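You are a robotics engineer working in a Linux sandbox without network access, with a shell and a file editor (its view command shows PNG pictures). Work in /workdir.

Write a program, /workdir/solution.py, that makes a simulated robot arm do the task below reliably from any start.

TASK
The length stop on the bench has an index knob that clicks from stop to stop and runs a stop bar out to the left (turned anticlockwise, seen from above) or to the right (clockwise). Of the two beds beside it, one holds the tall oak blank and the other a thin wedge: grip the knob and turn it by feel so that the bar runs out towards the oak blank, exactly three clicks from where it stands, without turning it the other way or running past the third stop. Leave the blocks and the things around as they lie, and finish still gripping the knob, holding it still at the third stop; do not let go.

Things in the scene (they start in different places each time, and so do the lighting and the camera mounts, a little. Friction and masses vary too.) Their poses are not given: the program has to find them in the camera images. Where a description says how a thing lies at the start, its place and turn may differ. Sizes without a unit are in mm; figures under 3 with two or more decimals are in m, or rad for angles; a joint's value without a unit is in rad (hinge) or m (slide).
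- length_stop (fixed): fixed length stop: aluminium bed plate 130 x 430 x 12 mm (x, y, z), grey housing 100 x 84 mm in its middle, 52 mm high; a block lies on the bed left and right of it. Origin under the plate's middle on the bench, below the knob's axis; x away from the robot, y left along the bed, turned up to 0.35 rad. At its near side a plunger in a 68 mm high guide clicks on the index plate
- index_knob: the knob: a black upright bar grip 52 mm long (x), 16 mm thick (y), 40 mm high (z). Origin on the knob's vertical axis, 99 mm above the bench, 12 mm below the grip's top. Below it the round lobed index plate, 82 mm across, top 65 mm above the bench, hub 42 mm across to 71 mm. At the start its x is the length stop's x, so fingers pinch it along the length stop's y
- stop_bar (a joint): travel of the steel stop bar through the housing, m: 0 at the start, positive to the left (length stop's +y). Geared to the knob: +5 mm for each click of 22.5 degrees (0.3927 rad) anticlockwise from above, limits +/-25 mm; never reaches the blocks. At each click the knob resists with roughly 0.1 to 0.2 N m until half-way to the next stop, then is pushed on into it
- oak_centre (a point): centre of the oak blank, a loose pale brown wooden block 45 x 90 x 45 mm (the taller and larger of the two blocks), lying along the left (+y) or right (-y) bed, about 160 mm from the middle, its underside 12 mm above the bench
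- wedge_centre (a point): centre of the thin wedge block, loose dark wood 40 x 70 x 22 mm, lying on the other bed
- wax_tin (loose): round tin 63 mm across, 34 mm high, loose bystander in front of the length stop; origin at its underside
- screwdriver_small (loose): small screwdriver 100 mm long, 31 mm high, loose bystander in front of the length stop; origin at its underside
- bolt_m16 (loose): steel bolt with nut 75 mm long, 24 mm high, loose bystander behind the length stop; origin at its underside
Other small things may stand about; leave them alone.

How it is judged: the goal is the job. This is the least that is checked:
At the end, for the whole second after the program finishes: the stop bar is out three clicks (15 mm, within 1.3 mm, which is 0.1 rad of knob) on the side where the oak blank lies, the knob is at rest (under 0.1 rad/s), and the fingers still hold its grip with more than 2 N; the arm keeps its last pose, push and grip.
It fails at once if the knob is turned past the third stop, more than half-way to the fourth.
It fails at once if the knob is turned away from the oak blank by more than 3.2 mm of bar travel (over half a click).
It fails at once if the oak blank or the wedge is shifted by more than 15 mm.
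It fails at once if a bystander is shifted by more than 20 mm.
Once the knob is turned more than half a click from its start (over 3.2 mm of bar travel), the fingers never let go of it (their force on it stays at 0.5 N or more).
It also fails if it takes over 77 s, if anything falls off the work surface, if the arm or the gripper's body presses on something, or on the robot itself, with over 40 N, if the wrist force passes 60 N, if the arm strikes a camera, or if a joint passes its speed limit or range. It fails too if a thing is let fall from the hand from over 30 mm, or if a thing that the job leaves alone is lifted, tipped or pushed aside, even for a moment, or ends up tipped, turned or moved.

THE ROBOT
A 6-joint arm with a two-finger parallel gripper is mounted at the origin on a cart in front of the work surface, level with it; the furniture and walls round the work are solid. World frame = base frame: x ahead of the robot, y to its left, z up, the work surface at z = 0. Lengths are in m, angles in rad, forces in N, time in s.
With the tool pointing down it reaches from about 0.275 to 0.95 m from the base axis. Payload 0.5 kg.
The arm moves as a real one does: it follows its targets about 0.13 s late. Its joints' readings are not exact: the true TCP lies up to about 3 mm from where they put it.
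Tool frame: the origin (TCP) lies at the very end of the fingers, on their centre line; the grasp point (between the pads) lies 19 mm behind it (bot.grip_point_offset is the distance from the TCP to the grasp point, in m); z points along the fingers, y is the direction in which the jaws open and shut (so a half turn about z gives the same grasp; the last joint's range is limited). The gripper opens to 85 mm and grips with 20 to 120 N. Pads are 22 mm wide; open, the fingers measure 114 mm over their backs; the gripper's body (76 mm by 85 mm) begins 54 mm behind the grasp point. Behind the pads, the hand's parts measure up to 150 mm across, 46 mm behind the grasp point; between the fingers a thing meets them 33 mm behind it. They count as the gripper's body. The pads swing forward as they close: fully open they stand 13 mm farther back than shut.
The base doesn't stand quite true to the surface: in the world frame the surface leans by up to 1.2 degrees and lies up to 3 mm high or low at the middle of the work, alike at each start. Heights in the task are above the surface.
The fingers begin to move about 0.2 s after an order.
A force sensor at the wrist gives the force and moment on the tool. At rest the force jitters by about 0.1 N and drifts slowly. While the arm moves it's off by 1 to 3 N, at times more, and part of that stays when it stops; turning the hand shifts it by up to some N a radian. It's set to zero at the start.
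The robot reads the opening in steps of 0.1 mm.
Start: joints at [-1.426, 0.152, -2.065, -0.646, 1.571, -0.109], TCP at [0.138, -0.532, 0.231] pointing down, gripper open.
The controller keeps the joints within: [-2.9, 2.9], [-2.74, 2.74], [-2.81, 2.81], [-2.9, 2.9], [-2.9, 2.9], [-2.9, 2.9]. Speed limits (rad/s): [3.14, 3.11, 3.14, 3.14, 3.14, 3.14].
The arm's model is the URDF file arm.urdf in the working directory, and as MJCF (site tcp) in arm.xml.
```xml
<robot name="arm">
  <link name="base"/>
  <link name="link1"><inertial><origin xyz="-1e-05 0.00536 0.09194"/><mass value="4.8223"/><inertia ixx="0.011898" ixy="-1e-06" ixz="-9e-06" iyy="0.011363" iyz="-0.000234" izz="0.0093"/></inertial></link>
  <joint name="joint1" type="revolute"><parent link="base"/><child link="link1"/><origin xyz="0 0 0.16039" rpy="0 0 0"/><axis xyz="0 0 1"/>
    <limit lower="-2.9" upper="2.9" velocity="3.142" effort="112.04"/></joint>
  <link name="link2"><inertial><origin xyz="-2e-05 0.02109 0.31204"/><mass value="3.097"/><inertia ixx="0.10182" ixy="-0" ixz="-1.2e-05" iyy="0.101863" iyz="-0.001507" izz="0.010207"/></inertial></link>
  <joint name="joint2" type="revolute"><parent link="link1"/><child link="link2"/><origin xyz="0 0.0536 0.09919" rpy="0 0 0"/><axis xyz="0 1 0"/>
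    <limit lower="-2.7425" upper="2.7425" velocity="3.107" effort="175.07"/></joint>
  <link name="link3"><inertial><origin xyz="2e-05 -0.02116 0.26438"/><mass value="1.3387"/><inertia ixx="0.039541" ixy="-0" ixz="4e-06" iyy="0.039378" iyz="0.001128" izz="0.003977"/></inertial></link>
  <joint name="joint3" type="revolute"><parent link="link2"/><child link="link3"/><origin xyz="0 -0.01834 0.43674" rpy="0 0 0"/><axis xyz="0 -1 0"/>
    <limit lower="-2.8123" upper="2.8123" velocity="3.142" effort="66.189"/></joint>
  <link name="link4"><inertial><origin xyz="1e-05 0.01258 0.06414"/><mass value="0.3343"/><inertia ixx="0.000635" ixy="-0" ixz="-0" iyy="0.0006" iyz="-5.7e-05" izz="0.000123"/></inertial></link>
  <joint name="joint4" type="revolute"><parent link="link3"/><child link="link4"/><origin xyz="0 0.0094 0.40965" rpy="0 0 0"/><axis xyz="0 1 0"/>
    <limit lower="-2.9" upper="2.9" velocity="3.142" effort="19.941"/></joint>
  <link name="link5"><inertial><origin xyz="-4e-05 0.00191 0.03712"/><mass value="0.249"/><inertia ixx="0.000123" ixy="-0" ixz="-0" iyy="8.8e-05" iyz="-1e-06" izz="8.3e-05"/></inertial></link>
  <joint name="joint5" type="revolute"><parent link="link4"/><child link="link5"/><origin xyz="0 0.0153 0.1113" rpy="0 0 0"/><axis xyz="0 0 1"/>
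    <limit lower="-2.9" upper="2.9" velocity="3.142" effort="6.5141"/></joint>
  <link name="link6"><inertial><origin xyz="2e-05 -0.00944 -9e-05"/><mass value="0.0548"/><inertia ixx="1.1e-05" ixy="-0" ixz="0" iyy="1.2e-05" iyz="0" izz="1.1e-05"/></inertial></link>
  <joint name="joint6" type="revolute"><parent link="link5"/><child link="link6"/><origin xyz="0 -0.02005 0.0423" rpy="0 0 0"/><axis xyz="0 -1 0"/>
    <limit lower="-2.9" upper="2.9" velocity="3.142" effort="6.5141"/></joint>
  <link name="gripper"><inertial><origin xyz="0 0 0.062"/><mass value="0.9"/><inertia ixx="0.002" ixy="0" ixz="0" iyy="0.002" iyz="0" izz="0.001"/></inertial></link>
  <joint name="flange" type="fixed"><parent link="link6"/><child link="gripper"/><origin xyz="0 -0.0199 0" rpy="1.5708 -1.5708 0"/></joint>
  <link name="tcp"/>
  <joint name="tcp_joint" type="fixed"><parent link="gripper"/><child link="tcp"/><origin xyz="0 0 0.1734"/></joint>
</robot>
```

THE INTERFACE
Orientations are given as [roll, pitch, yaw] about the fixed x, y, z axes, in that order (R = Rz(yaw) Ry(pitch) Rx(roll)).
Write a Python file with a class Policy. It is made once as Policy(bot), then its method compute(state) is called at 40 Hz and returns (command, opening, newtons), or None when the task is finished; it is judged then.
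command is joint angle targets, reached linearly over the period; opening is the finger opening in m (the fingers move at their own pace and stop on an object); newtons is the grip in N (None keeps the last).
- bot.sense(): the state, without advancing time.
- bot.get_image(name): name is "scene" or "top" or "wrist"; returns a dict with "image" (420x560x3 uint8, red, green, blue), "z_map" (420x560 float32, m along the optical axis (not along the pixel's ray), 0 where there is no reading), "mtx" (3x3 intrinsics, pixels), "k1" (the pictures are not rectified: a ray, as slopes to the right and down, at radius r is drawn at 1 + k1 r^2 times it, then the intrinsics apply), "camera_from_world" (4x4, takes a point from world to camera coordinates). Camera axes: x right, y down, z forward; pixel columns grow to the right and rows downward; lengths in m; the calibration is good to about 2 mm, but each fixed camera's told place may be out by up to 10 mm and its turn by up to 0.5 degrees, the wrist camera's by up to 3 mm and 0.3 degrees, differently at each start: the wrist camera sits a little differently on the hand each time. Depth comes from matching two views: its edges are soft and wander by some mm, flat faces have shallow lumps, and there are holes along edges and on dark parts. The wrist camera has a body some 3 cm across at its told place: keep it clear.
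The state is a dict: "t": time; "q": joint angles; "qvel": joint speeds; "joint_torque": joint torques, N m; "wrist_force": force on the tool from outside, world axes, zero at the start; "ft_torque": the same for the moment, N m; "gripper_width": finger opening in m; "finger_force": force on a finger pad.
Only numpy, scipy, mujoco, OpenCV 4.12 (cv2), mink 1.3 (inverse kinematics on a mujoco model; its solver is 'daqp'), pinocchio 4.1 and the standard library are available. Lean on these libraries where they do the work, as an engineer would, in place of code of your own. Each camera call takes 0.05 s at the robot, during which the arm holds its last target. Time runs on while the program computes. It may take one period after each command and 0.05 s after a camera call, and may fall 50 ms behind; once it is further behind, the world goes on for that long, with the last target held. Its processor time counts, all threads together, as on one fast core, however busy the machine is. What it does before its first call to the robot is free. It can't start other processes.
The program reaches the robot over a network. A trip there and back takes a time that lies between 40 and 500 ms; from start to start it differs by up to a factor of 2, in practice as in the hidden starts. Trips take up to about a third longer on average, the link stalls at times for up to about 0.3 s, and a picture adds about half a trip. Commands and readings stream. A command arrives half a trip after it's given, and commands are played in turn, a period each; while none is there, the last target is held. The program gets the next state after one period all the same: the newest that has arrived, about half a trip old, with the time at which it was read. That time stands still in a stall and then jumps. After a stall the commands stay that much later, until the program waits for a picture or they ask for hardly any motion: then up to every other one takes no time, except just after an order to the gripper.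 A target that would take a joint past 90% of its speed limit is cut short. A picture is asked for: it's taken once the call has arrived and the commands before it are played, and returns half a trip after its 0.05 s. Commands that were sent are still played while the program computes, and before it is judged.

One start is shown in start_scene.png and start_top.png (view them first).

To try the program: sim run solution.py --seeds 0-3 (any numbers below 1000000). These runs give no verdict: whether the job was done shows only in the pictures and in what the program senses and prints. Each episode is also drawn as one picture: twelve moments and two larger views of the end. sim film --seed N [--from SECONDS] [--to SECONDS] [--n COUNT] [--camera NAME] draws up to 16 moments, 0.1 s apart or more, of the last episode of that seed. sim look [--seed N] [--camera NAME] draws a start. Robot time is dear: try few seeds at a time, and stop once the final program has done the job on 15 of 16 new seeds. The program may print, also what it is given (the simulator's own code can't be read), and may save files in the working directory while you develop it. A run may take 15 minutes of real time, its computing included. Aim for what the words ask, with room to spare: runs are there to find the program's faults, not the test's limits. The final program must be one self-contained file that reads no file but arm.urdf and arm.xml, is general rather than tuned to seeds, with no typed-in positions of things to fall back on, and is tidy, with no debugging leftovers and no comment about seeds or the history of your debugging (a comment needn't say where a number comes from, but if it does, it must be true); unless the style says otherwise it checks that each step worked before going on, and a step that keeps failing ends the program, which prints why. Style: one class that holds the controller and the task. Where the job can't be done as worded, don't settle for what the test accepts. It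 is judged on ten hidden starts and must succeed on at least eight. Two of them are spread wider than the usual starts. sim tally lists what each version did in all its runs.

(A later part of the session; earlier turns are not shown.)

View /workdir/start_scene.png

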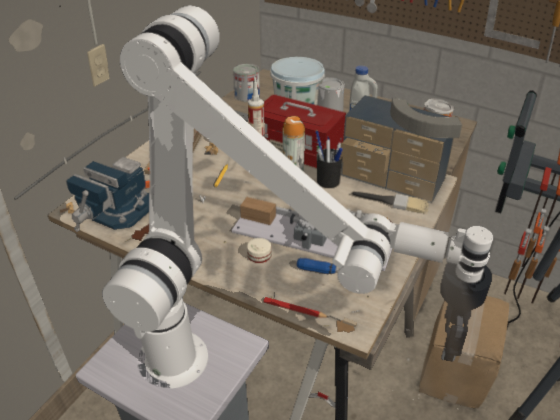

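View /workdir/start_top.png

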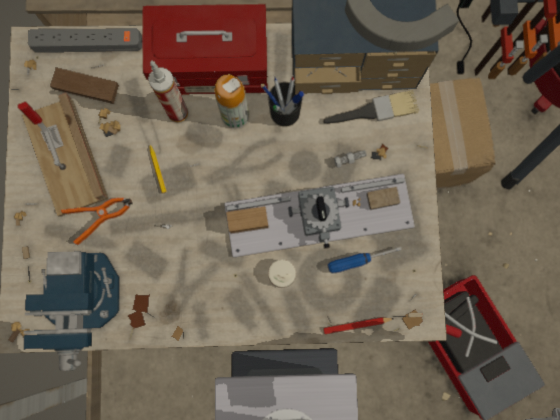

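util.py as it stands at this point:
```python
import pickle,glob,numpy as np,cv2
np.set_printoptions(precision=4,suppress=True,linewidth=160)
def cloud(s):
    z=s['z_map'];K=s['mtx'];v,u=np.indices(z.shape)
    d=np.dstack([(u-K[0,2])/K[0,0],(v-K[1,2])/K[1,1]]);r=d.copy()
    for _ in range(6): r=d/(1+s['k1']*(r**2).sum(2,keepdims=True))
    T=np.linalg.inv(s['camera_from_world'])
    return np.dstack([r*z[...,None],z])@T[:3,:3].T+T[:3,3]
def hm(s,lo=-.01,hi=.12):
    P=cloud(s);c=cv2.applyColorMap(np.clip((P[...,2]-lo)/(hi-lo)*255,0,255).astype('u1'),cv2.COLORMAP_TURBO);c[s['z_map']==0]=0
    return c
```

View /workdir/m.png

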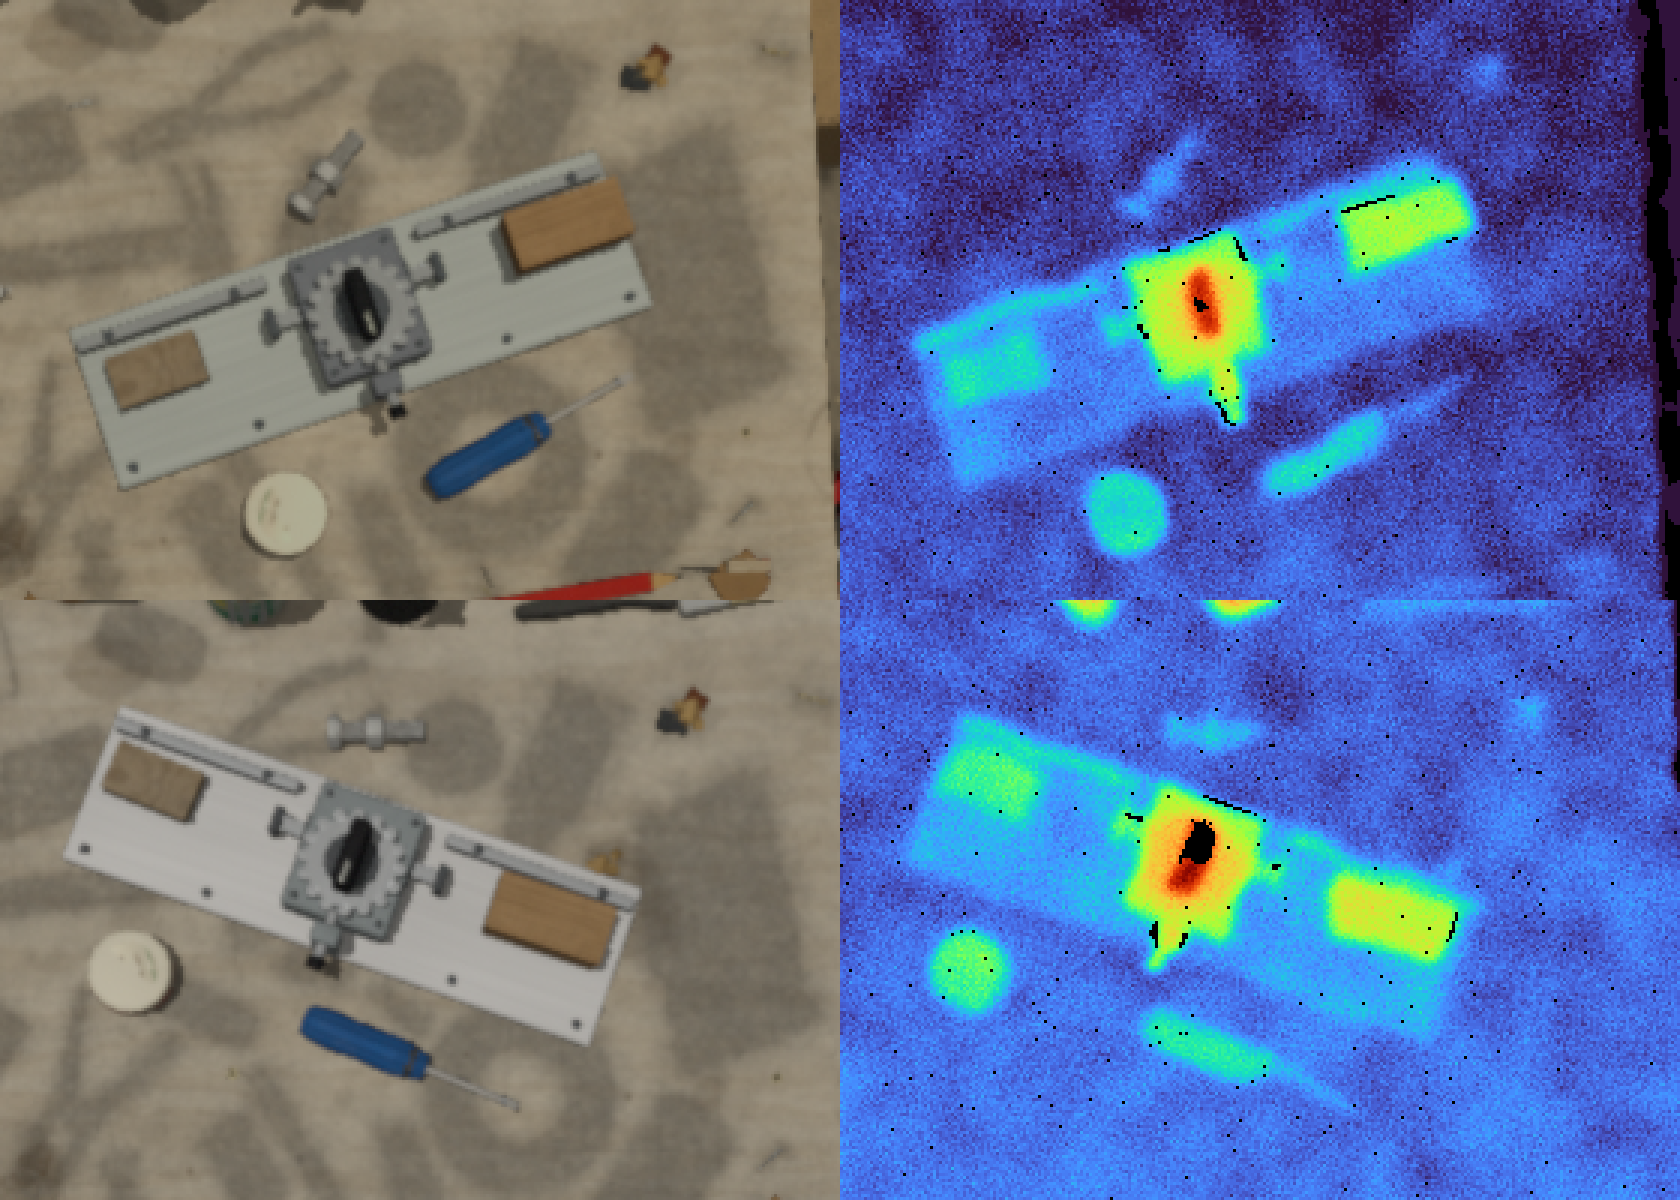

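```bash
cd /workdir; cat > base.py <<'E'
import cv2
import mujoco
import numpy as np
from scipy import ndimage
from scipy.spatial.transform import Rotation

DT = 0.025
PLATE_TOP, HOUSING_TOP, INDEX_TOP, KNOB_TOP = 0.012, 0.052, 0.065, 0.111

class Policy:
    def __init__(self, bot):
        self.bot = bot
        self.model = mujoco.MjModel.from_xml_path("arm.xml")
        self.data = mujoco.MjData(self.model)
        self.state = None
        self.q = None
        self.opening, self.newtons = 0.085, 20.0
        self.steps = self.task()

    def compute(self, state):
        self.state = state
        if self.q is None:
            self.q = np.array(state["q"])
        try:
            next(self.steps)
        except StopIteration:
            return None
        return self.q.copy(), self.opening, self.newtons

    def fk(self, q):
        self.data.qpos[:] = q
        mujoco.mj_kinematics(self.model, self.data)
        site = self.data.site("tcp")
        return site.xpos.copy(), site.xmat.reshape(3, 3).copy()

    def ik(self, pos, rot):
        q, jac = self.q.copy(), np.zeros((6, 6))
        for _ in range(100):
            p, r = self.fk(q)
            err = np.r_[pos - p, Rotation.from_matrix(rot @ r.T).as_rotvec()]
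            if np.linalg.norm(err) < 1e-6:
                return q
            mujoco.mj_comPos(self.model, self.data)
            mujoco.mj_jacSite(self.model, self.data, jac[:3], jac[3:], 0)
            dq = np.linalg.solve(jac.T @ jac + 1e-6 * np.eye(6), jac.T @ err)
            q += dq * min(1.0, 0.2 / np.abs(dq).max())
        raise RuntimeError("reach")

    def move_joints(self, goal, speed=0.9):
        start = self.q.copy()
        n = int(max(0.6, 1.875 * np.abs(goal - start).max() / speed) / DT)
        for s in np.arange(1, n + 1) / n:
            self.q = start + (goal - start) * s**3 * (10 - 15 * s + 6 * s * s)
            yield

    @staticmethod
    def cloud(shot):
        z, k = shot["z_map"], shot["mtx"]
        v, u = np.indices(z.shape)
        drawn = np.dstack([(u - k[0, 2]) / k[0, 0], (v - k[1, 2]) / k[1, 1]])[z > 0]
        ray = drawn
        for _ in range(5):
            ray = drawn / (1 + shot["k1"] * (ray**2).sum(1, keepdims=True))
        pose = np.linalg.inv(shot["camera_from_world"])
        return (np.c_[ray, np.ones(len(ray))] * z[z > 0, None]) @ pose[:3, :3].T + pose[:3, 3]

    @staticmethod
    def relief(x, y):
        h = np.zeros_like(x)
        h[(abs(x) < 0.065) & (abs(y) < 0.215)] = PLATE_TOP
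        h[(abs(x) < 0.050) & (abs(y) < 0.042)] = HOUSING_TOP
        h[np.hypot(x, y) < 0.039] = INDEX_TOP
        h[(abs(x) < 0.026) & (abs(y) < 0.008)] = KNOB_TOP
        return h

    def survey(self, shot):
        pts = self.cloud(shot)
        pts = pts[(pts[:, 0] > 0.2) & (np.hypot(pts[:, 0], pts[:, 1]) < 1.0) & (pts[:, 2] > -0.04)]
        design = np.c_[pts[:, :2], np.ones(len(pts))]
        plane = np.array([0, 0, np.median(pts[pts[:, 2] < 0.04, 2])])
        for band in (0.02, 0.01, 0.006, 0.005):
            near = abs(pts[:, 2] - design @ plane) < band
            plane = np.linalg.lstsq(design[near], pts[near, 2], rcond=None)[0]
        height = np.clip(pts[:, 2] - design @ plane, 0, 0.13)
        cell, corner, shape = 0.004, np.array([0.0, -1.0]), (251, 501)
        index = tuple(np.round((pts[:, :2] - corner) / cell).astype(int).T)
        total, count = np.zeros(shape), np.zeros(shape)
        np.add.at(total, index, height)
        np.add.at(count, index, 1)
        gap, nearest = ndimage.distance_transform_edt(count == 0, return_indices=True)
        grid = ((total / np.maximum(count, 1))[tuple(nearest)] * (gap < 5)).astype(np.float32)
        half = np.array([50, 62])
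        gx, gy = (np.indices(2 * half + 1) - half[:, None, None]) * cell
        best = (np.inf,)
        for yaw in np.arange(-0.6, 0.61, 0.03):
            x, y = np.cos(yaw) * gx + np.sin(yaw) * gy, np.cos(yaw) * gy - np.sin(yaw) * gx
            mask = (abs(x) < 0.085) & (abs(y) < 0.235) & ~((abs(y) > 0.1) & (abs(y) < .22) & (x > -0.035) & (x < 0.065))
            cost = cv2.matchTemplate(grid, self.relief(x, y).astype(np.float32), cv2.TM_SQDIFF, mask=mask.astype(np.float32)) / mask.sum()
            at = np.unravel_index(np.argmin(cost), cost.shape)
            if cost[at] < best[0]:
                best = (cost[at], corner + (at + half) * cell, yaw)
        cost, xy, yaw = best
        loc = (pts[:, :2] - xy) @ Rotation.from_euler("z", yaw).as_matrix()[:2, :2]
        tops = [np.percentile(height[(abs(loc[:, 0]) < 0.06) & (abs(loc[:, 1] - s * 0.16) < 0.045)], 88) for s in (1, -1)]
        print(np.sqrt(cost), xy, yaw, tops, plane)
        return np.r_[xy, plane @ np.r_[xy, 1]], yaw

    def task(self):
        import pickle,time
        out = {'top': self.bot.get_image("top"), 'w': []}
        o, yaw = self.survey(out['top'])
        out['o']=o;out['yaw']=yaw
        down = lambda a: Rotation.from_euler("xyz", [np.pi, 0, a]).as_matrix()
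        for h, a in ((0.22, -1.57), (0.22, 0), (0.22, 1.57), (0.16, 1.57), (0.16, 0), (0.16, -1.57)):
            yield from self.move_joints(self.ik(o + [0, 0, h], down(yaw + a)),1.2)
            for _ in range(20): yield
            out['w'].append((self.bot.get_image("wrist"), self.q.copy()))
        pickle.dump(out, open('data/w%d.pkl' % int(time.time() * 1000), 'wb'))
E
python -c "
from util import *
import base,time
p=base.Policy(None)
for f in sorted(glob.glob('data/cap*')):
  t=time.process_time();p.survey(pickle.load(open(f,'rb'))['top']);print(time.process_time()-t)
" && sim run base.py --seeds 2-3 && python -c "
from util import *
d=pickle.load(open(sorted(glob.glob('data/w*'))[0],'rb'))
I=[np.vstack([s['image'][...,::-1],hm(s)]) for s,q in d['w']]
cv2.imwrite('m.png',np.vstack([np.hstack(I[:3]),np.hstack(I[3:])]))
"
```

View /workdir/m.png

```text
0.008852145096321635 [0.468 0.   ] 0.3000000000000008 [np.float64(0.02917347122958319), np.float64(0.055412910933125)] [-0.0123  0.0049  0.005 ]
0.8474808389999999
0.007971319299265877 [0.54 0.02] -0.32999999999999974 [np.float64(0.03359531578304626), np.float64(0.055285521113584764)] [-0.0105  0.001   0.0124]
0.8171963829999997
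seed 2: ran (20.0 s, 0.26 s of it while the program computed)
  peaks (forces smoothed over 0.04 s; joint_speed as a share of its limit): {'wrist_N': 1.14, 'joint_speed': 0.36}
  printed:
    0.008353656391279536 [ 0.516 -0.044] -0.2699999999999997 [np.float64(0.03310370263925626), np.float64(0.057050251865369946)] [-0.00704238  0.00228932  0.00775854]
seed 3: ran (20.07 s, 0.31 s of it while the program computed)
  peaks (forces smoothed over 0.04 s; joint_speed as a share of its limit): {'wrist_N': 1.07, 'joint_speed': 0.36}
  printed:
    0.009019512839883458 [ 0.44  -0.028] 0.09000000000000064 [np.float64(0.034811732060712884), np.float64(0.05710964527594012)] [-0.0110926  -0.00643528  0.00446459]
seed 2 drawn, picture: /workdir/pics/film_4_2.png
seed 3 drawn, picture: /workdir/pics/film_4_3.png
2 run
```

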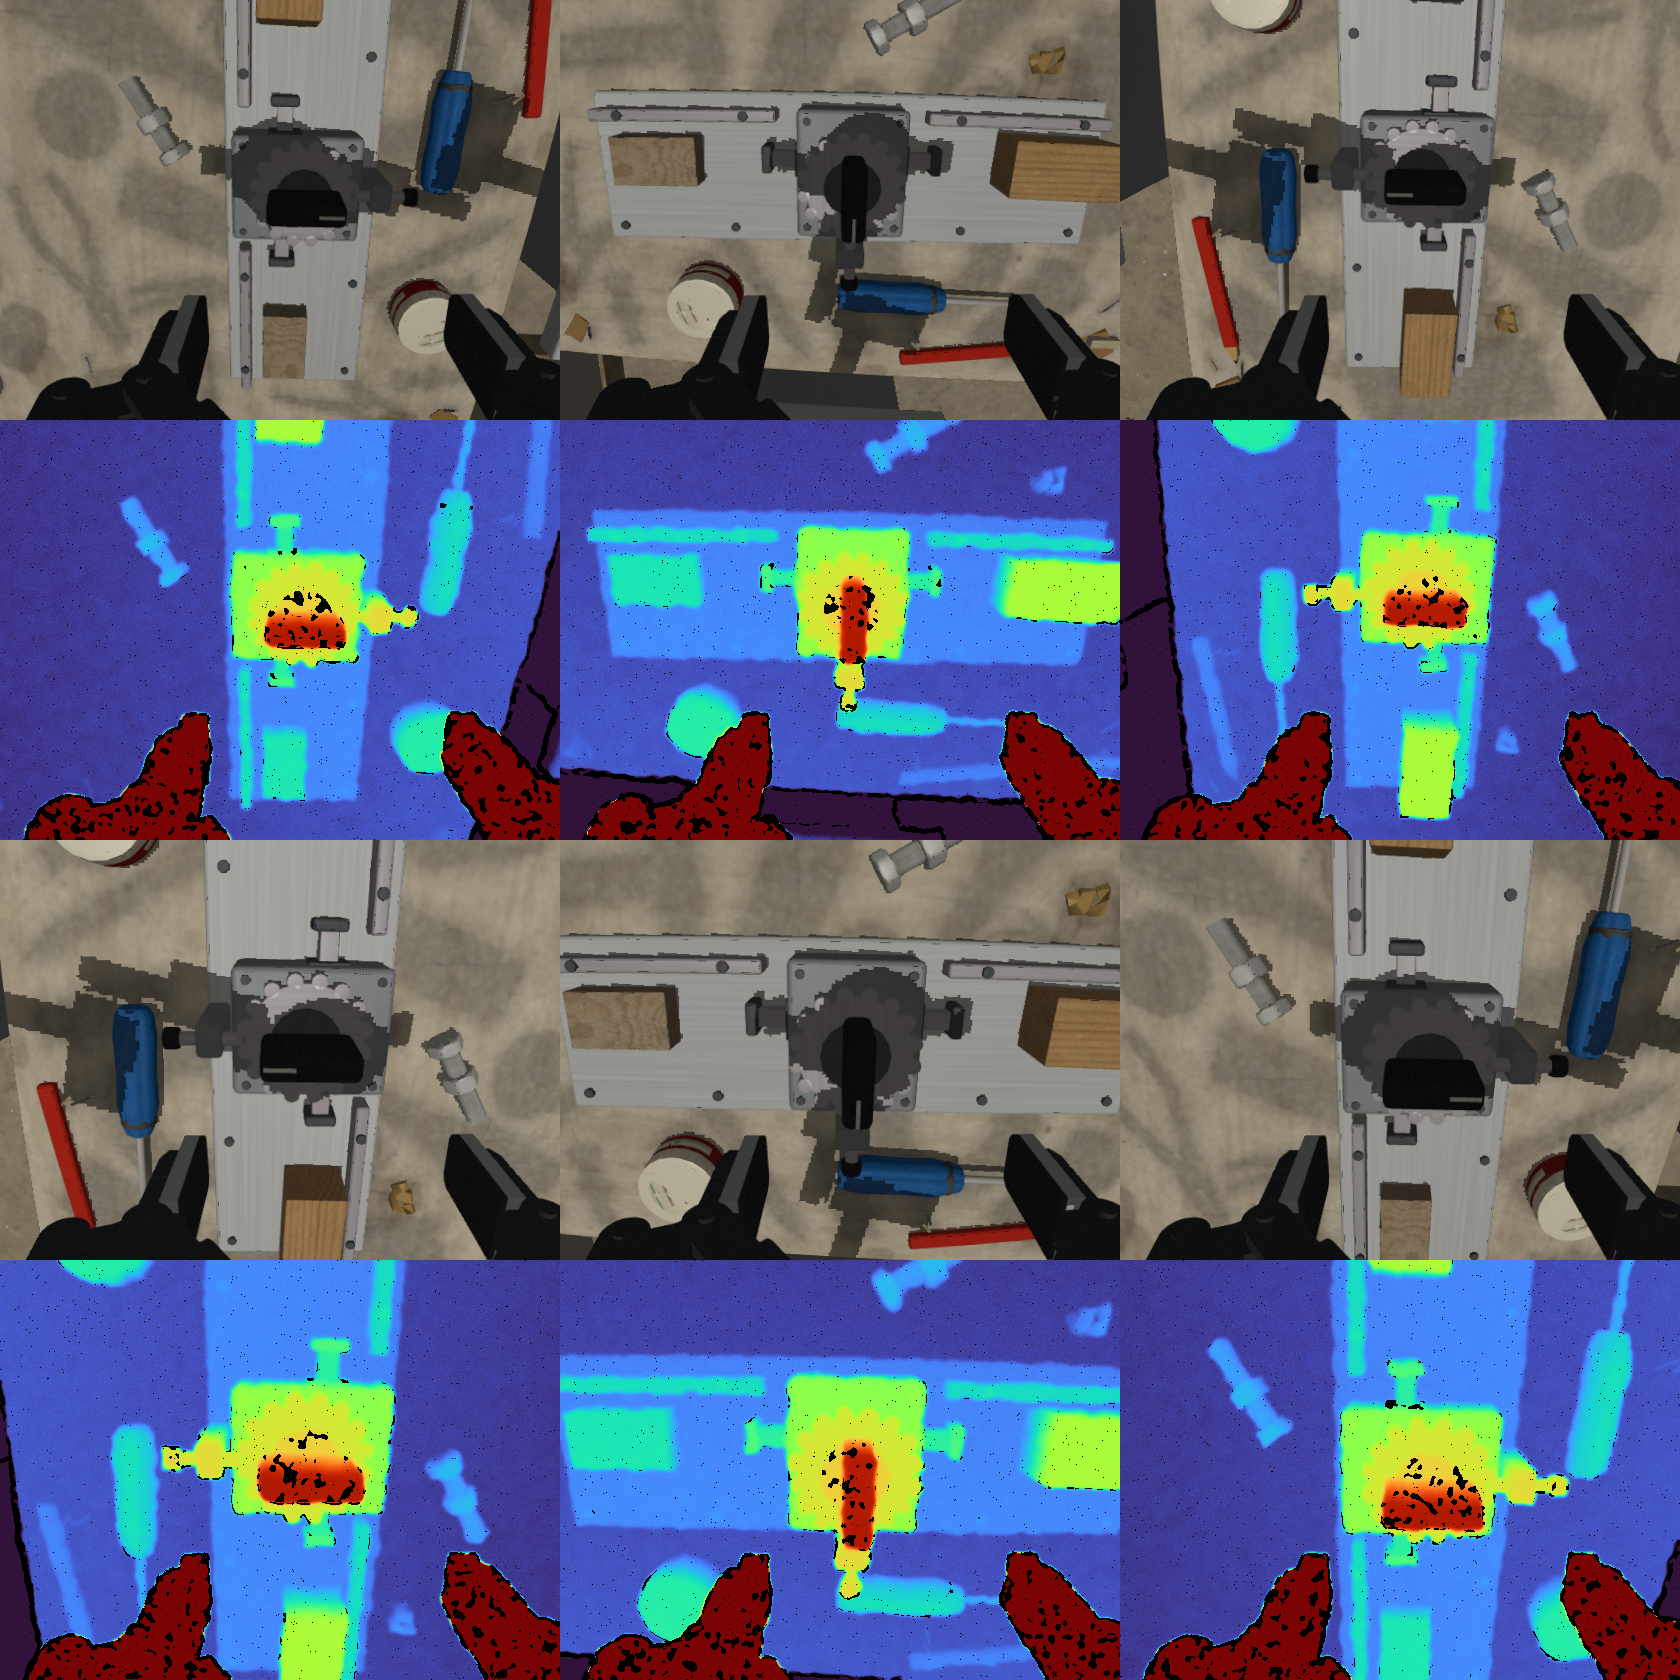

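```bash
cd /workdir; cat > t1.py <<'E'
from util import *
import base,time
from scipy.optimize import least_squares
from scipy.special import expit
p=base.Policy(None)
def local(pts,pose):
    c,s=np.cos(pose[2]),np.sin(pose[2]);return (pts[:,:2]-pose[:2])@np.array([[c,-s],[s,c]])
L=[((.065,.215),.006),((.05,.042),.044),((.026,.008),.095)]
def fit(pts,h,pose,Ls):
    for band in(.02,.008):
        P=[];H=[];O=[]
        for half,thr in Ls:
            m=abs((abs(local(pts,pose))-half).max(1))<band
            P.append(pts[m]);H.append(np.tile(half,(m.sum(),1)));O.append(h[m]>thr)
        P,H,O=map(np.concatenate,(P,H,O))
        r=least_squares(lambda x:expit(-(abs(local(P,x))-H).max(1)/(band/8))-O,pose,x_scale=[.001,.001,.01]);pose=r.x
    return pose,np.mean(abs(r.fun)>.5)
for f in sorted(glob.glob('data/w*')):
    d=pickle.load(open(f,'rb'));print(d['o'],d['yaw']);R=[]
    for s,q in d['w']:
        pts=p.cloud(s);pts=pts[(np.linalg.norm(pts[:,:2]-d['o'][:2],axis=1)<.26)&(pts[:,2]<.135)]
        A=np.c_[pts[:,:2]-d['o'][:2],np.ones(len(pts))];pl=np.array([0,0,np.percentile(pts[pts[:,2]>-.02,2],30)])
        for b in(.008,.005,.003,.002):
            m=abs(pts[:,2]-A@pl)<b;pl=np.linalg.lstsq(A[m],pts[m,2],rcond=None)[0]
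        h=pts[:,2]-A@pl;p0=np.r_[d['o'][:2],d['yaw']]
        a,e=fit(pts,h,p0,L)
        r=np.r_[a,fit(pts,h,a,L[1:2])[0],fit(pts,h,a,L[2:])[0],pl,e,np.median(h[h>.1])];print(r);R.append(r)
    print('avg',(R[0]+R[2])/2,(R[3]+R[5])/2,sep='\n')
E
python t1.py
```

View /workdir/pics/film_4_2.png

```text
[ 0.44   -0.028  -0.0002] 0.09000000000000064
[ 0.438  -0.0197  0.0708  0.4423 -0.0196  0.0725  0.4389 -0.0196  0.0576 -0.0129  0.0019 -0.0004  0.1242  0.1106]
[ 0.4369 -0.0204  0.0698  0.4413 -0.0203  0.0621  0.4366 -0.0207  0.0669 -0.0156  0.0013 -0.0004  0.1042  0.111 ]
[ 0.4382 -0.0218  0.0687  0.4426 -0.0215  0.0645  0.4393 -0.0216  0.06   -0.015  -0.0018 -0.0004  0.1157  0.1109]
[ 0.438  -0.0217  0.0685  0.4424 -0.021   0.0723  0.4387 -0.0218  0.0564 -0.0149 -0.002  -0.0002  0.1455  0.1107]
[ 0.437  -0.0207  0.069   0.4419 -0.0202  0.0647  0.4364 -0.0212  0.0818 -0.016   0.0012 -0.0002  0.1011  0.1109]
[ 0.4381 -0.0197  0.0686  0.4423 -0.0195  0.0694  0.4384 -0.0196  0.0671 -0.0127  0.0017 -0.0002  0.1357  0.1105]
avg
[ 0.4381 -0.0207  0.0698  0.4425 -0.0205  0.0685  0.4391 -0.0206  0.0588 -0.0139  0.     -0.0004  0.1199  0.1107]
[ 0.438  -0.0207  0.0686  0.4424 -0.0203  0.0708  0.4385 -0.0207  0.0617 -0.0138 -0.0002 -0.0002  0.1406  0.1106]
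[ 0.516 -0.044  0.004] -0.2699999999999997
[ 0.5064 -0.0396 -0.2711  0.5106 -0.0412 -0.2797  0.5066 -0.0394 -0.2657 -0.0171  0.0014 -0.0017  0.131   0.1108]
[ 0.5034 -0.0431 -0.2756  0.5075 -0.0443 -0.2753  0.503  -0.043  -0.2688 -0.0149 -0.0031 -0.0017  0.1087  0.1106]
[ 0.5066 -0.0469 -0.2745  0.5104 -0.048  -0.2722  0.5067 -0.0467 -0.2534 -0.0107 -0.0012 -0.0017  0.1232  0.1103]
[ 0.5066 -0.0464 -0.2754  0.5106 -0.0476 -0.2778  0.5066 -0.0464 -0.2891 -0.0105 -0.0009 -0.0017  0.1431  0.1103]
[ 0.5036 -0.0428 -0.2736  0.5074 -0.0443 -0.2795  0.5037 -0.043  -0.27   -0.015  -0.0032 -0.0017  0.1175  0.1105]
[ 0.5065 -0.0399 -0.2709  0.5108 -0.0413 -0.282   0.5067 -0.0399 -0.2799 -0.017   0.0014 -0.0017  0.1432  0.1104]
avg
[ 0.5065 -0.0432 -0.2728  0.5105 -0.0446 -0.2759  0.5067 -0.043  -0.2595 -0.0139  0.0001 -0.0017  0.1271  0.1106]
[ 0.5065 -0.0432 -0.2731  0.5107 -0.0445 -0.2799  0.5066 -0.0431 -0.2845 -0.0138  0.0002 -0.0017  0.1432  0.1103]
```

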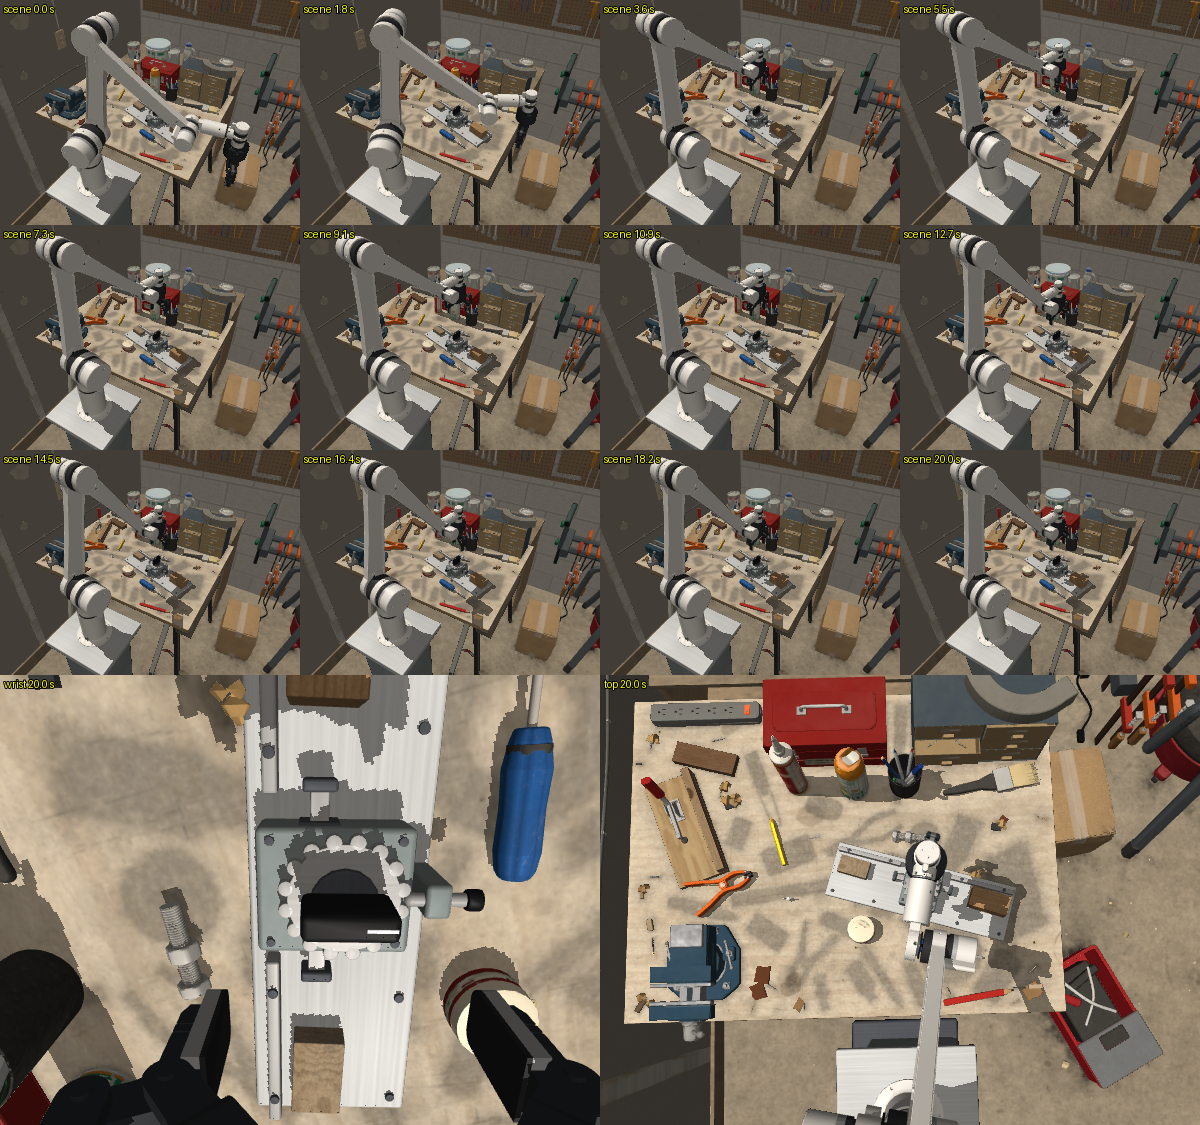

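```bash
cd /workdir; cat > solution.py <<'E'
"""Turn the length stop's index knob three clicks towards the oak blank and hold it.

The top camera finds the length stop, two wrist views refine it, and the hand
then turns the knob about its axis while counting clicks in the wrist torque.
"""
import cv2
import mujoco
import numpy as np
from scipy import ndimage
from scipy.optimize import least_squares
from scipy.spatial.transform import Rotation
from scipy.special import expit

PERIOD = 0.025

# The length stop: half sizes (x, y) and heights above the bench, m.
PLATE_HALF, PLATE_TOP = (0.065, 0.215), 0.012
HOUSING_HALF, HOUSING_TOP = (0.050, 0.042), 0.052
INDEX_RADIUS, INDEX_TOP = 0.041, 0.065
KNOB_HALF, KNOB_TOP = (0.026, 0.008), 0.111
BLOCK_OFFSET, OAK_TOP, WEDGE_TOP = 0.160, 0.057, 0.034
CLICK, CLICKS = np.pi / 8, 3

VIEW_HEIGHT, HOVER_HEIGHT = 0.22, 0.135   # of the TCP above the bench, m
GRASP_HEIGHT = 0.099                      # of the grasp point, m
APPROACH_OPENING = 0.05
SOFT_GRIP, FIRM_GRIP = 20.0, 60.0         # N
TURN_SPEED = 0.15                         # rad/s
YIELD_GAIN = 3e-5                         # m/s per N, low because of the link's delay
YIELD_DEADBAND = 2.0                      # N
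BUMP_FORCE, JAM_FORCE = 10.0, 35.0        # N
JAM_TORQUE = 0.8                          # N m


class Policy:
    """Arm controller and task. Steps are generators that yield once per period;
    a step that cannot succeed raises RuntimeError, which ends the program."""

    def __init__(self, bot):
        self.bot = bot
        self.model = mujoco.MjModel.from_xml_path("arm.xml")
        self.data = mujoco.MjData(self.model)
        self.state = None
        self.target = None                  # commanded joint angles
        self.opening, self.newtons = 0.085, SOFT_GRIP
        self.origin = None                  # where the knob's axis meets the bench
        self.up = np.array([0.0, 0.0, 1.0])  # direction of the knob's axis
        self.yaw = None                     # heading of the length stop
        self.side = 0                       # +1: oak on the left, -1: on the right
        self.height = VIEW_HEIGHT           # commanded TCP height along the axis
        self.turn = 0.0                     # commanded hand angle from the heading
        self.bias = np.zeros(6)             # wrist sensor reading with the hand free
        self.steps = self.task()

    def compute(self, state):
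        self.state = state
        if self.target is None:
            self.target = np.array(state["q"], float)
        try:
            next(self.steps)
        except StopIteration:
            return None
        except RuntimeError as why:
            print(f"Gave up: {why}")
            return None
        return self.target.copy(), self.opening, self.newtons

    # ------------------------------------------------------------------ task

    def task(self):
        yield from self.attempt(self.find_length_stop)
        yield from self.attempt(self.inspect_length_stop)
        yield from self.attempt(self.grip_knob, tries=2, recover=self.back_off)
        yield from self.turn_knob()

    def attempt(self, step, tries=3, recover=None):
        for left in reversed(range(tries)):
            try:
                return (yield from step())
            except RuntimeError as why:
                if not left:
                    raise
                print(f"Trying again: {why}")
            if recover:
                yield from recover()

    def find_length_stop(self):
        """Rough place and heading of the length stop from the top camera."""
        yield
        points = self.point_cloud(self.bot.get_image("top"))
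        x, y, z = points.T
        points = points[(x > 0.2) & (np.hypot(x, y) < 1.0) & (z > -0.04)]
        plane, feet, heights = self.bench_heights(points, bands=(0.02, 0.01, 0.006, 0.005))
        misfit, place, self.yaw = self.match_relief(feet, heights)
        if misfit > 0.014:
            raise RuntimeError("the top camera shows nothing shaped like the length stop")
        self.origin = np.r_[place, plane @ np.r_[place, 1]]

    def inspect_length_stop(self):
        """Measure the knob's axis and both blocks with the wrist camera. The mean
        of two views half a turn apart cancels the camera's sideways mounting error."""
        poses, planes, tops = [], [], []
        for turn in (np.pi / 2, -np.pi / 2):
            yield from self.swing_to(VIEW_HEIGHT, turn)
            points = self.point_cloud(self.bot.get_image("wrist"))
            offset = points - self.origin
            points = points[(np.hypot(*offset.T[:2]) < 0.26) & (abs(offset[:, 2] - 0.06) < 0.09)]
            plane, feet, heights = self.bench_heights(points, bands=(0.008, 0.005, 0.003, 0.002))
            pose = self.fit_outlines(feet, heights, np.r_[self.origin[:2], self.yaw])
            poses.append(pose)
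            planes.append(plane)
            tops.append(self.block_tops(self.to_local(feet, pose), heights))
        gap = poses[0] - poses[1]
        if np.hypot(*gap[:2]) > 0.016 or abs(gap[2]) > 0.05:
            raise RuntimeError("the two wrist views disagree about the knob")
        pose, plane = np.mean(poses, axis=0), np.mean(planes, axis=0)
        self.origin, self.yaw = np.r_[pose[:2], plane @ np.r_[pose[:2], 1]], pose[2]
        self.up = np.r_[-plane[:2], 1] / np.linalg.norm(np.r_[plane[:2], 1])

        left, right = np.max(tops, axis=0)
        blocks = f"block tops {left * 1e3:.0f} mm left, {right * 1e3:.0f} mm right"
        if not min(left, right) < (OAK_TOP + WEDGE_TOP) / 2 < max(left, right):
            raise RuntimeError(f"cannot tell the oak from the wedge ({blocks})")
        self.side = 1 if left > right else -1
        print(f"Oak on the {'left' if self.side > 0 else 'right'} ({blocks})")

    def grip_knob(self):
        """Straddle the knob, close softly, centre on it by force, then grip firmly."""
        self.opening = APPROACH_OPENING
        yield from self.swing_to(HOVER_HEIGHT, 0.0)
        yield from self.tare()
        depth = GRASP_HEIGHT - self.bot.grip_point_offset
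        for self.height in self.ease(HOVER_HEIGHT, depth, 3.0):
            if np.linalg.norm(self.wrench()[:3]) > BUMP_FORCE:
                raise RuntimeError("the fingers met something on the way down")
            self.aim()
            yield
        yield from self.settle()
        yield from self.tare()

        thickness = 2 * KNOB_HALF[1]
        for self.opening in self.ease(APPROACH_OPENING, thickness - 0.004, 2.0):
            yield from self.comply()
        self.opening = 0.0
        yield from self.comply(1.5)
        self.check_grip()
        self.newtons = FIRM_GRIP
        yield from self.comply(1.5)
        self.check_grip()

    def back_off(self):
        """After a failed grip: open, rise clear of the knob and look again."""
        if self.opening < APPROACH_OPENING:
            self.opening, self.newtons = APPROACH_OPENING, SOFT_GRIP
            yield from self.pause(1.0)
        for self.height in self.ease(self.height, VIEW_HEIGHT, 1.5):
            self.aim()
            yield
        self.opening = 0.085
        yield from self.inspect_length_stop()

    def turn_knob(self):
        while abs(self.turn) < CLICKS * CLICK + 0.05:
            self.turn += self.side * TURN_SPEED * PERIOD
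            yield from self.comply()
        yield from self.comply(2.0)

    def check_grip(self):
        width, force = self.state["gripper_width"], self.state["finger_force"]
        if abs(width - 2 * KNOB_HALF[1]) > 0.004 or force < 5.0:
            raise RuntimeError(f"no hold on the knob (opening {width * 1e3:.1f} mm, {force:.1f} N)")

    # ------------------------------------------------------------ controller

    def forward(self, q):
        self.data.qpos[:] = q
        mujoco.mj_kinematics(self.model, self.data)
        mujoco.mj_comPos(self.model, self.data)
        site = self.data.site("tcp")
        return site.xpos.copy(), Rotation.from_matrix(site.xmat.reshape(3, 3))

    def inverse(self, position, rotation):
        """Joint angles for a TCP pose, by Newton steps from the present target."""
        q, jac = self.target.copy(), np.zeros((6, 6))
        for _ in range(100):
            now_position, now_rotation = self.forward(q)
            error = np.r_[position - now_position, (rotation * now_rotation.inv()).as_rotvec()]
            if np.linalg.norm(error) < 1e-6 and np.all(abs(q) < self.model.jnt_range[:, 1] - 0.05):
                return q
            mujoco.mj_jacSite(self.model, self.data, jac[:3], jac[3:], self.model.site("tcp").id)
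            step = np.linalg.lstsq(jac, error, rcond=1e-4)[0]
            q += step / max(1.0, abs(step).max() / 0.2)
        raise RuntimeError("the knob is out of the arm's reach")

    def aim(self):
        """Target the pose on the knob's axis at the commanded height and turn."""
        lean = Rotation.from_rotvec(np.cross([0, 0, 1], self.up))
        down = Rotation.from_euler("xyz", [np.pi, 0, self.yaw + self.turn])
        self.target = self.inverse(self.origin + self.height * self.up, lean * down)

    def swing_to(self, height, turn):
        """Free move in joint space to a pose over the knob."""
        start = self.target
        self.height = height
        for self.turn in (0.0, turn):       # solving via zero keeps the wrist unwound
            self.aim()
        goal = self.target
        for self.target in self.ease(start, goal, max(1.0, abs(goal - start).max() / 0.8)):
            yield
        yield from self.settle()

    @staticmethod
    def ease(start, goal, seconds):
        """Minimum-jerk samples from start to goal, one per period."""
        for s in np.linspace(0, 1, round(seconds / PERIOD) + 1)[1:]:
            yield start + (goal - start) * s**3 * (10 - 15 * s + 6 * s**2)

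    @staticmethod
    def pause(seconds):
        yield from range(round(seconds / PERIOD))

    def settle(self):
        """Wait until the readings show the arm at rest on its target."""
        calm = 0
        for _ in self.pause(4.0):
            arrived = abs(self.state["q"] - self.target).max() < 0.01
            calm = calm + 1 if arrived and abs(self.state["qvel"]).max() < 0.02 else 0
            if calm >= 6:
                return
            yield
        raise RuntimeError("the arm did not come to rest on its target")

    def wrench(self):
        return np.r_[self.state["wrist_force"], self.state["ft_torque"]] - self.bias

    def tare(self):
        readings = []
        for _ in self.pause(0.5):
            readings.append(self.wrench())
            yield
        self.bias = self.bias + np.mean(readings, axis=0)

    def comply(self, seconds=PERIOD):
        """Hold the commanded turn while the axis drifts to relieve the wrist force."""
        for _ in self.pause(seconds):
            force, torque = np.split(self.wrench(), 2)
            load = np.linalg.norm(force)
            if load > JAM_FORCE or abs(torque @ self.up) > JAM_TORQUE:
                raise RuntimeError(f"the knob binds ({load:.0f} N, {torque @ self.up:.2f} N m)")
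            if load > YIELD_DEADBAND:
                self.origin = self.origin + YIELD_GAIN * PERIOD * force * (1 - YIELD_DEADBAND / load)
            self.aim()
            yield

    # ------------------------------------------------------------ perception

    @staticmethod
    def point_cloud(shot):
        """World points of all pixels that have a depth reading."""
        rows, cols = np.nonzero(shot["z_map"] > 0)
        if not len(rows):
            raise RuntimeError("the camera gave no depth")
        pixels = np.c_[cols, rows].astype(float)[:, None]
        rays = cv2.undistortPoints(pixels, shot["mtx"], np.array([shot["k1"], 0, 0, 0]))[:, 0]
        points = np.c_[rays, np.ones(len(rays))] * shot["z_map"][rows, cols, None]
        pose = np.linalg.inv(shot["camera_from_world"])
        return points @ pose[:3, :3].T + pose[:3, 3]

    @staticmethod
    def bench_heights(points, bands):
        """Fit the bench, z = plane @ (x, y, 1), to points in ever narrower bands.
        Returns the plane, and each point's foot on it and height above it."""
        z, design = points[:, 2], np.c_[points[:, :2], np.ones(len(points))]
        if np.count_nonzero(z < 0.04) < 1000:
            raise RuntimeError("the bench is not in view")
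        plane = np.array([0, 0, np.percentile(z[z < 0.04], 30)])
        for band in bands:
            near = abs(z - design @ plane) < band
            plane = np.linalg.lstsq(design[near], z[near], rcond=None)[0]
        heights = z - design @ plane
        return plane, points[:, :2] + np.outer(heights, plane[:2]), heights

    @staticmethod
    def to_local(xy, pose):
        """World xy in the frame of a length stop at pose (x, y, heading)."""
        cos, sin = np.cos(pose[2]), np.sin(pose[2])
        return (xy - pose[:2]) @ np.array([[cos, -sin], [sin, cos]])

    @staticmethod
    def outside(local, half):
        """How far points lie outside a centred rectangle (negative within it)."""
        return np.maximum(abs(local[..., 0]) - half[0], abs(local[..., 1]) - half[1])

    def on_bed(self, local, side):
        """Which points lie where the block of the given side can be."""
        return self.outside(local - (0, side * BLOCK_OFFSET), (0.055, 0.06)) < 0

    def match_relief(self, feet, heights):
        """Slide and turn the length stop's relief over a height map of the bench.
        Returns the best match's RMS misfit, place and heading."""
        cell, corner, shape = 0.004, np.array([0.0, -1.04]), (261, 521)
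        index = tuple(np.round((feet - corner) / cell).astype(int).T)
        total, count = np.zeros(shape), np.zeros(shape)
        np.add.at(total, index, np.clip(heights, 0, KNOB_TOP))
        np.add.at(count, index, 1)
        gap, nearest = ndimage.distance_transform_edt(count == 0, return_indices=True)
        grid = np.float32((total / np.maximum(count, 1))[tuple(nearest)] * (gap < 5))

        reach = np.array([54, 64])
        offsets = (np.dstack(np.indices(2 * reach + 1)) - reach) * cell
        matches = []
        for yaw in np.linspace(-0.69, 0.69, 47):
            local = self.to_local(offsets, np.array([0, 0, yaw]))
            relief = np.zeros(local.shape[:2], np.float32)
            relief[self.outside(local, PLATE_HALF) < 0] = PLATE_TOP
            relief[self.outside(local, HOUSING_HALF) < 0] = HOUSING_TOP
            relief[np.linalg.norm(local, axis=2) < INDEX_RADIUS] = INDEX_TOP
            relief[self.outside(local, KNOB_HALF) < 0] = KNOB_TOP
            mask = self.outside(local, PLATE_HALF) < 0.02
            mask &= ~(self.on_bed(local, 1) | self.on_bed(local, -1))
            cost = cv2.matchTemplate(grid, relief, cv2.TM_SQDIFF, mask=np.float32(mask))
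            best = np.unravel_index(np.argmin(cost), cost.shape)
            matches.append((np.sqrt(cost[best] / mask.sum()), corner + (best + reach) * cell, yaw))
        return min(matches, key=lambda match: match[0])

    def fit_outlines(self, feet, heights, pose):
        """Refine the pose so that the outlines of the bed plate and of the knob's
        top separate the raised points from the lower ones around them."""
        def misfit(trial, edges, softness):
            return np.concatenate([
                expit(-self.outside(self.to_local(xy, trial), half) / softness) - raised
                for xy, half, raised in edges])

        knob_level = KNOB_TOP - 0.016
        knob = (heights > knob_level) & (np.linalg.norm(feet - pose[:2], axis=1) < 0.065)
        if np.count_nonzero(knob) < 100:
            raise RuntimeError("the wrist camera does not see the knob")
        pose = np.r_[feet[knob].mean(axis=0), pose[2]]
        for band in (0.024, 0.008):
            local, edges = self.to_local(feet, pose), []
            for half, level in ((PLATE_HALF, PLATE_TOP / 2), (KNOB_HALF, knob_level)):
                near = abs(self.outside(local, half)) < band
                edges.append((feet[near], half, heights[near] > level))
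            pose = least_squares(misfit, pose, x_scale=(1e-3, 1e-3, 1e-2), args=(edges, band / 8)).x
        return pose

    def block_tops(self, local, heights):
        """Top heights of the left and right blocks; 0 for one that is out of view."""
        tops = []
        for side in (1, -1):
            block = heights[self.on_bed(local, side) & (heights > 2 * PLATE_TOP)]
            tops.append(np.percentile(block, 70) if len(block) > 500 else 0.0)
        return tops
E
cat > wrap.py <<'E'

import pickle,time
_Base=Policy
class Policy(_Base):
    def __init__(s,bot):
        super().__init__(bot); s.log=[]; s.shots=[]
    def point_cloud(s,shot):
        s.shots.append(shot); return _Base.point_cloud(shot)
    def match_relief(s,*a):
        r=super().match_relief(*a);print('relief',r);return r
    def fit_outlines(s,*a):
        r=super().fit_outlines(*a);print('outline',r.round(4));return r
    def compute(s,st):
        r=super().compute(st)
        s.log.append(np.r_[st['t'],s.turn,s.wrench(),st['q'],s.target,st['gripper_width'],st['finger_force'],s.origin if s.origin is not None else [np.nan]*3,st['joint_torque'][5],st['qvel'][5]])
        if r is None:
            f='data/log%d.pkl'%int(time.time()*1000);print(f)
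            pickle.dump(dict(log=np.array(s.log),side=s.side,shots=s.shots,origin=s.origin,yaw=s.yaw,up=s.up,end=s.bot.get_image('wrist')),open(f,'wb'))
        return r
E
cat > plot.py <<'E'
from util import *
import sys
def pl(x,ys,title,W=440,H=260):
    im=np.full((H,W,3),255,'u1');ys=np.atleast_2d(ys);lo,hi=np.nanmin(ys),np.nanmax(ys)+1e-9
    X=(x-x.min())/(np.ptp(x)+1e-9)*(W-20)+10;f=lambda y:H-10-(y-lo)/(hi-lo)*(H-35)
    if lo<0<hi: cv2.line(im,(0,int(f(0))),(W,int(f(0))),(180,)*3)
    if 'ang' in title:
        for k in range(4):
            u=int((k*np.pi/8-x.min())/np.ptp(x)*(W-20)+10);cv2.line(im,(u,20),(u,H),(180,)*3)
    for y,c in zip(ys,[(0,0,220),(0,150,0),(220,0,0)]): cv2.polylines(im,[np.c_[X,f(y)].astype('i4')],False,c)
    cv2.putText(im,f'{title} y[{lo:.3f},{hi:.3f}] x[{x.min():.2f},{x.max():.2f}]',(4,14),0,.45,(0,0,0));return im
R=[]
for f in sorted(glob.glob('data/log*'))[-int(sys.argv[1]):]:
    d=pickle.load(open(f,'rb'));L=d['log'];L=L[max(0,np.argmax(L[:,21]>1)-60):];t=L[:,0];s=d['side']
    ang=-s*(L[:,13]-L[0,13])
    R.append(np.hstack([pl(t,L[:,2:5].T,'F'),pl(ang,-s*L[:,7],'Tz/ang'),pl(t,[L[:,20]*1e3,L[:,21]],'w,ff'),pl(t,(L[:,22:25]-L[0,22:25]).T*1e3,'drift')]))
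cv2.imwrite('m.png',np.vstack(R))
E
cat solution.py wrap.py > dev.py; sim run dev.py --seeds 4-6; python plot.py 3
```

View /workdir/m.png

```text
seed 4: ran (31.57 s, 0.52 s of it while the program computed)
  peaks (forces smoothed over 0.04 s; joint_speed as a share of its limit): {'wrist_N': 13.49, 'joint_speed': 0.47}
  printed:
    relief (np.float64(0.008834382734688317), array([0.556, 0.02 ]), np.float64(-0.29999999999999993))
    outline [ 0.5603  0.0199 -0.2767]
    outline [ 0.5613  0.0221 -0.2784]
    Oak on the right (block tops 34 mm left, 57 mm right)
    data/log1799188000065.pkl
seed 5: ran (31.28 s, 0.53 s of it while the program computed)
  peaks (forces smoothed over 0.04 s; joint_speed as a share of its limit): {'wrist_N': 15.73, 'joint_speed': 0.45}
  printed:
    relief (np.float64(0.00903296542183361), array([ 0.54 , -0.032]), np.float64(-0.1499999999999999))
    outline [ 0.5364 -0.0292 -0.1415]
    outline [ 0.5341 -0.0305 -0.1382]
    Oak on the left (block tops 57 mm left, 34 mm right)
    data/log1799188001077.pkl
seed 6: ran (31.36 s, 0.48 s of it while the program computed)
  peaks (forces smoothed over 0.04 s; joint_speed as a share of its limit): {'wrist_N': 12.16, 'joint_speed': 0.45}
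  printed:
    relief (np.float64(0.008991352528154885), array([ 0.552, -0.104]), np.float64(-0.08999999999999997))
    outline [ 0.5481 -0.101  -0.0744]
    outline [ 0.5472 -0.0976 -0.0746]
    Oak on the left (block tops 57 mm left, 34 mm right)
    data/log1799188000492.pkl
seed 4 drawn, picture: /workdir/pics/film_7_4.png
seed 5 drawn, picture: /workdir/pics/film_7_5.png
seed 6 drawn, picture: /workdir/pics/film_7_6.png
3 run
```

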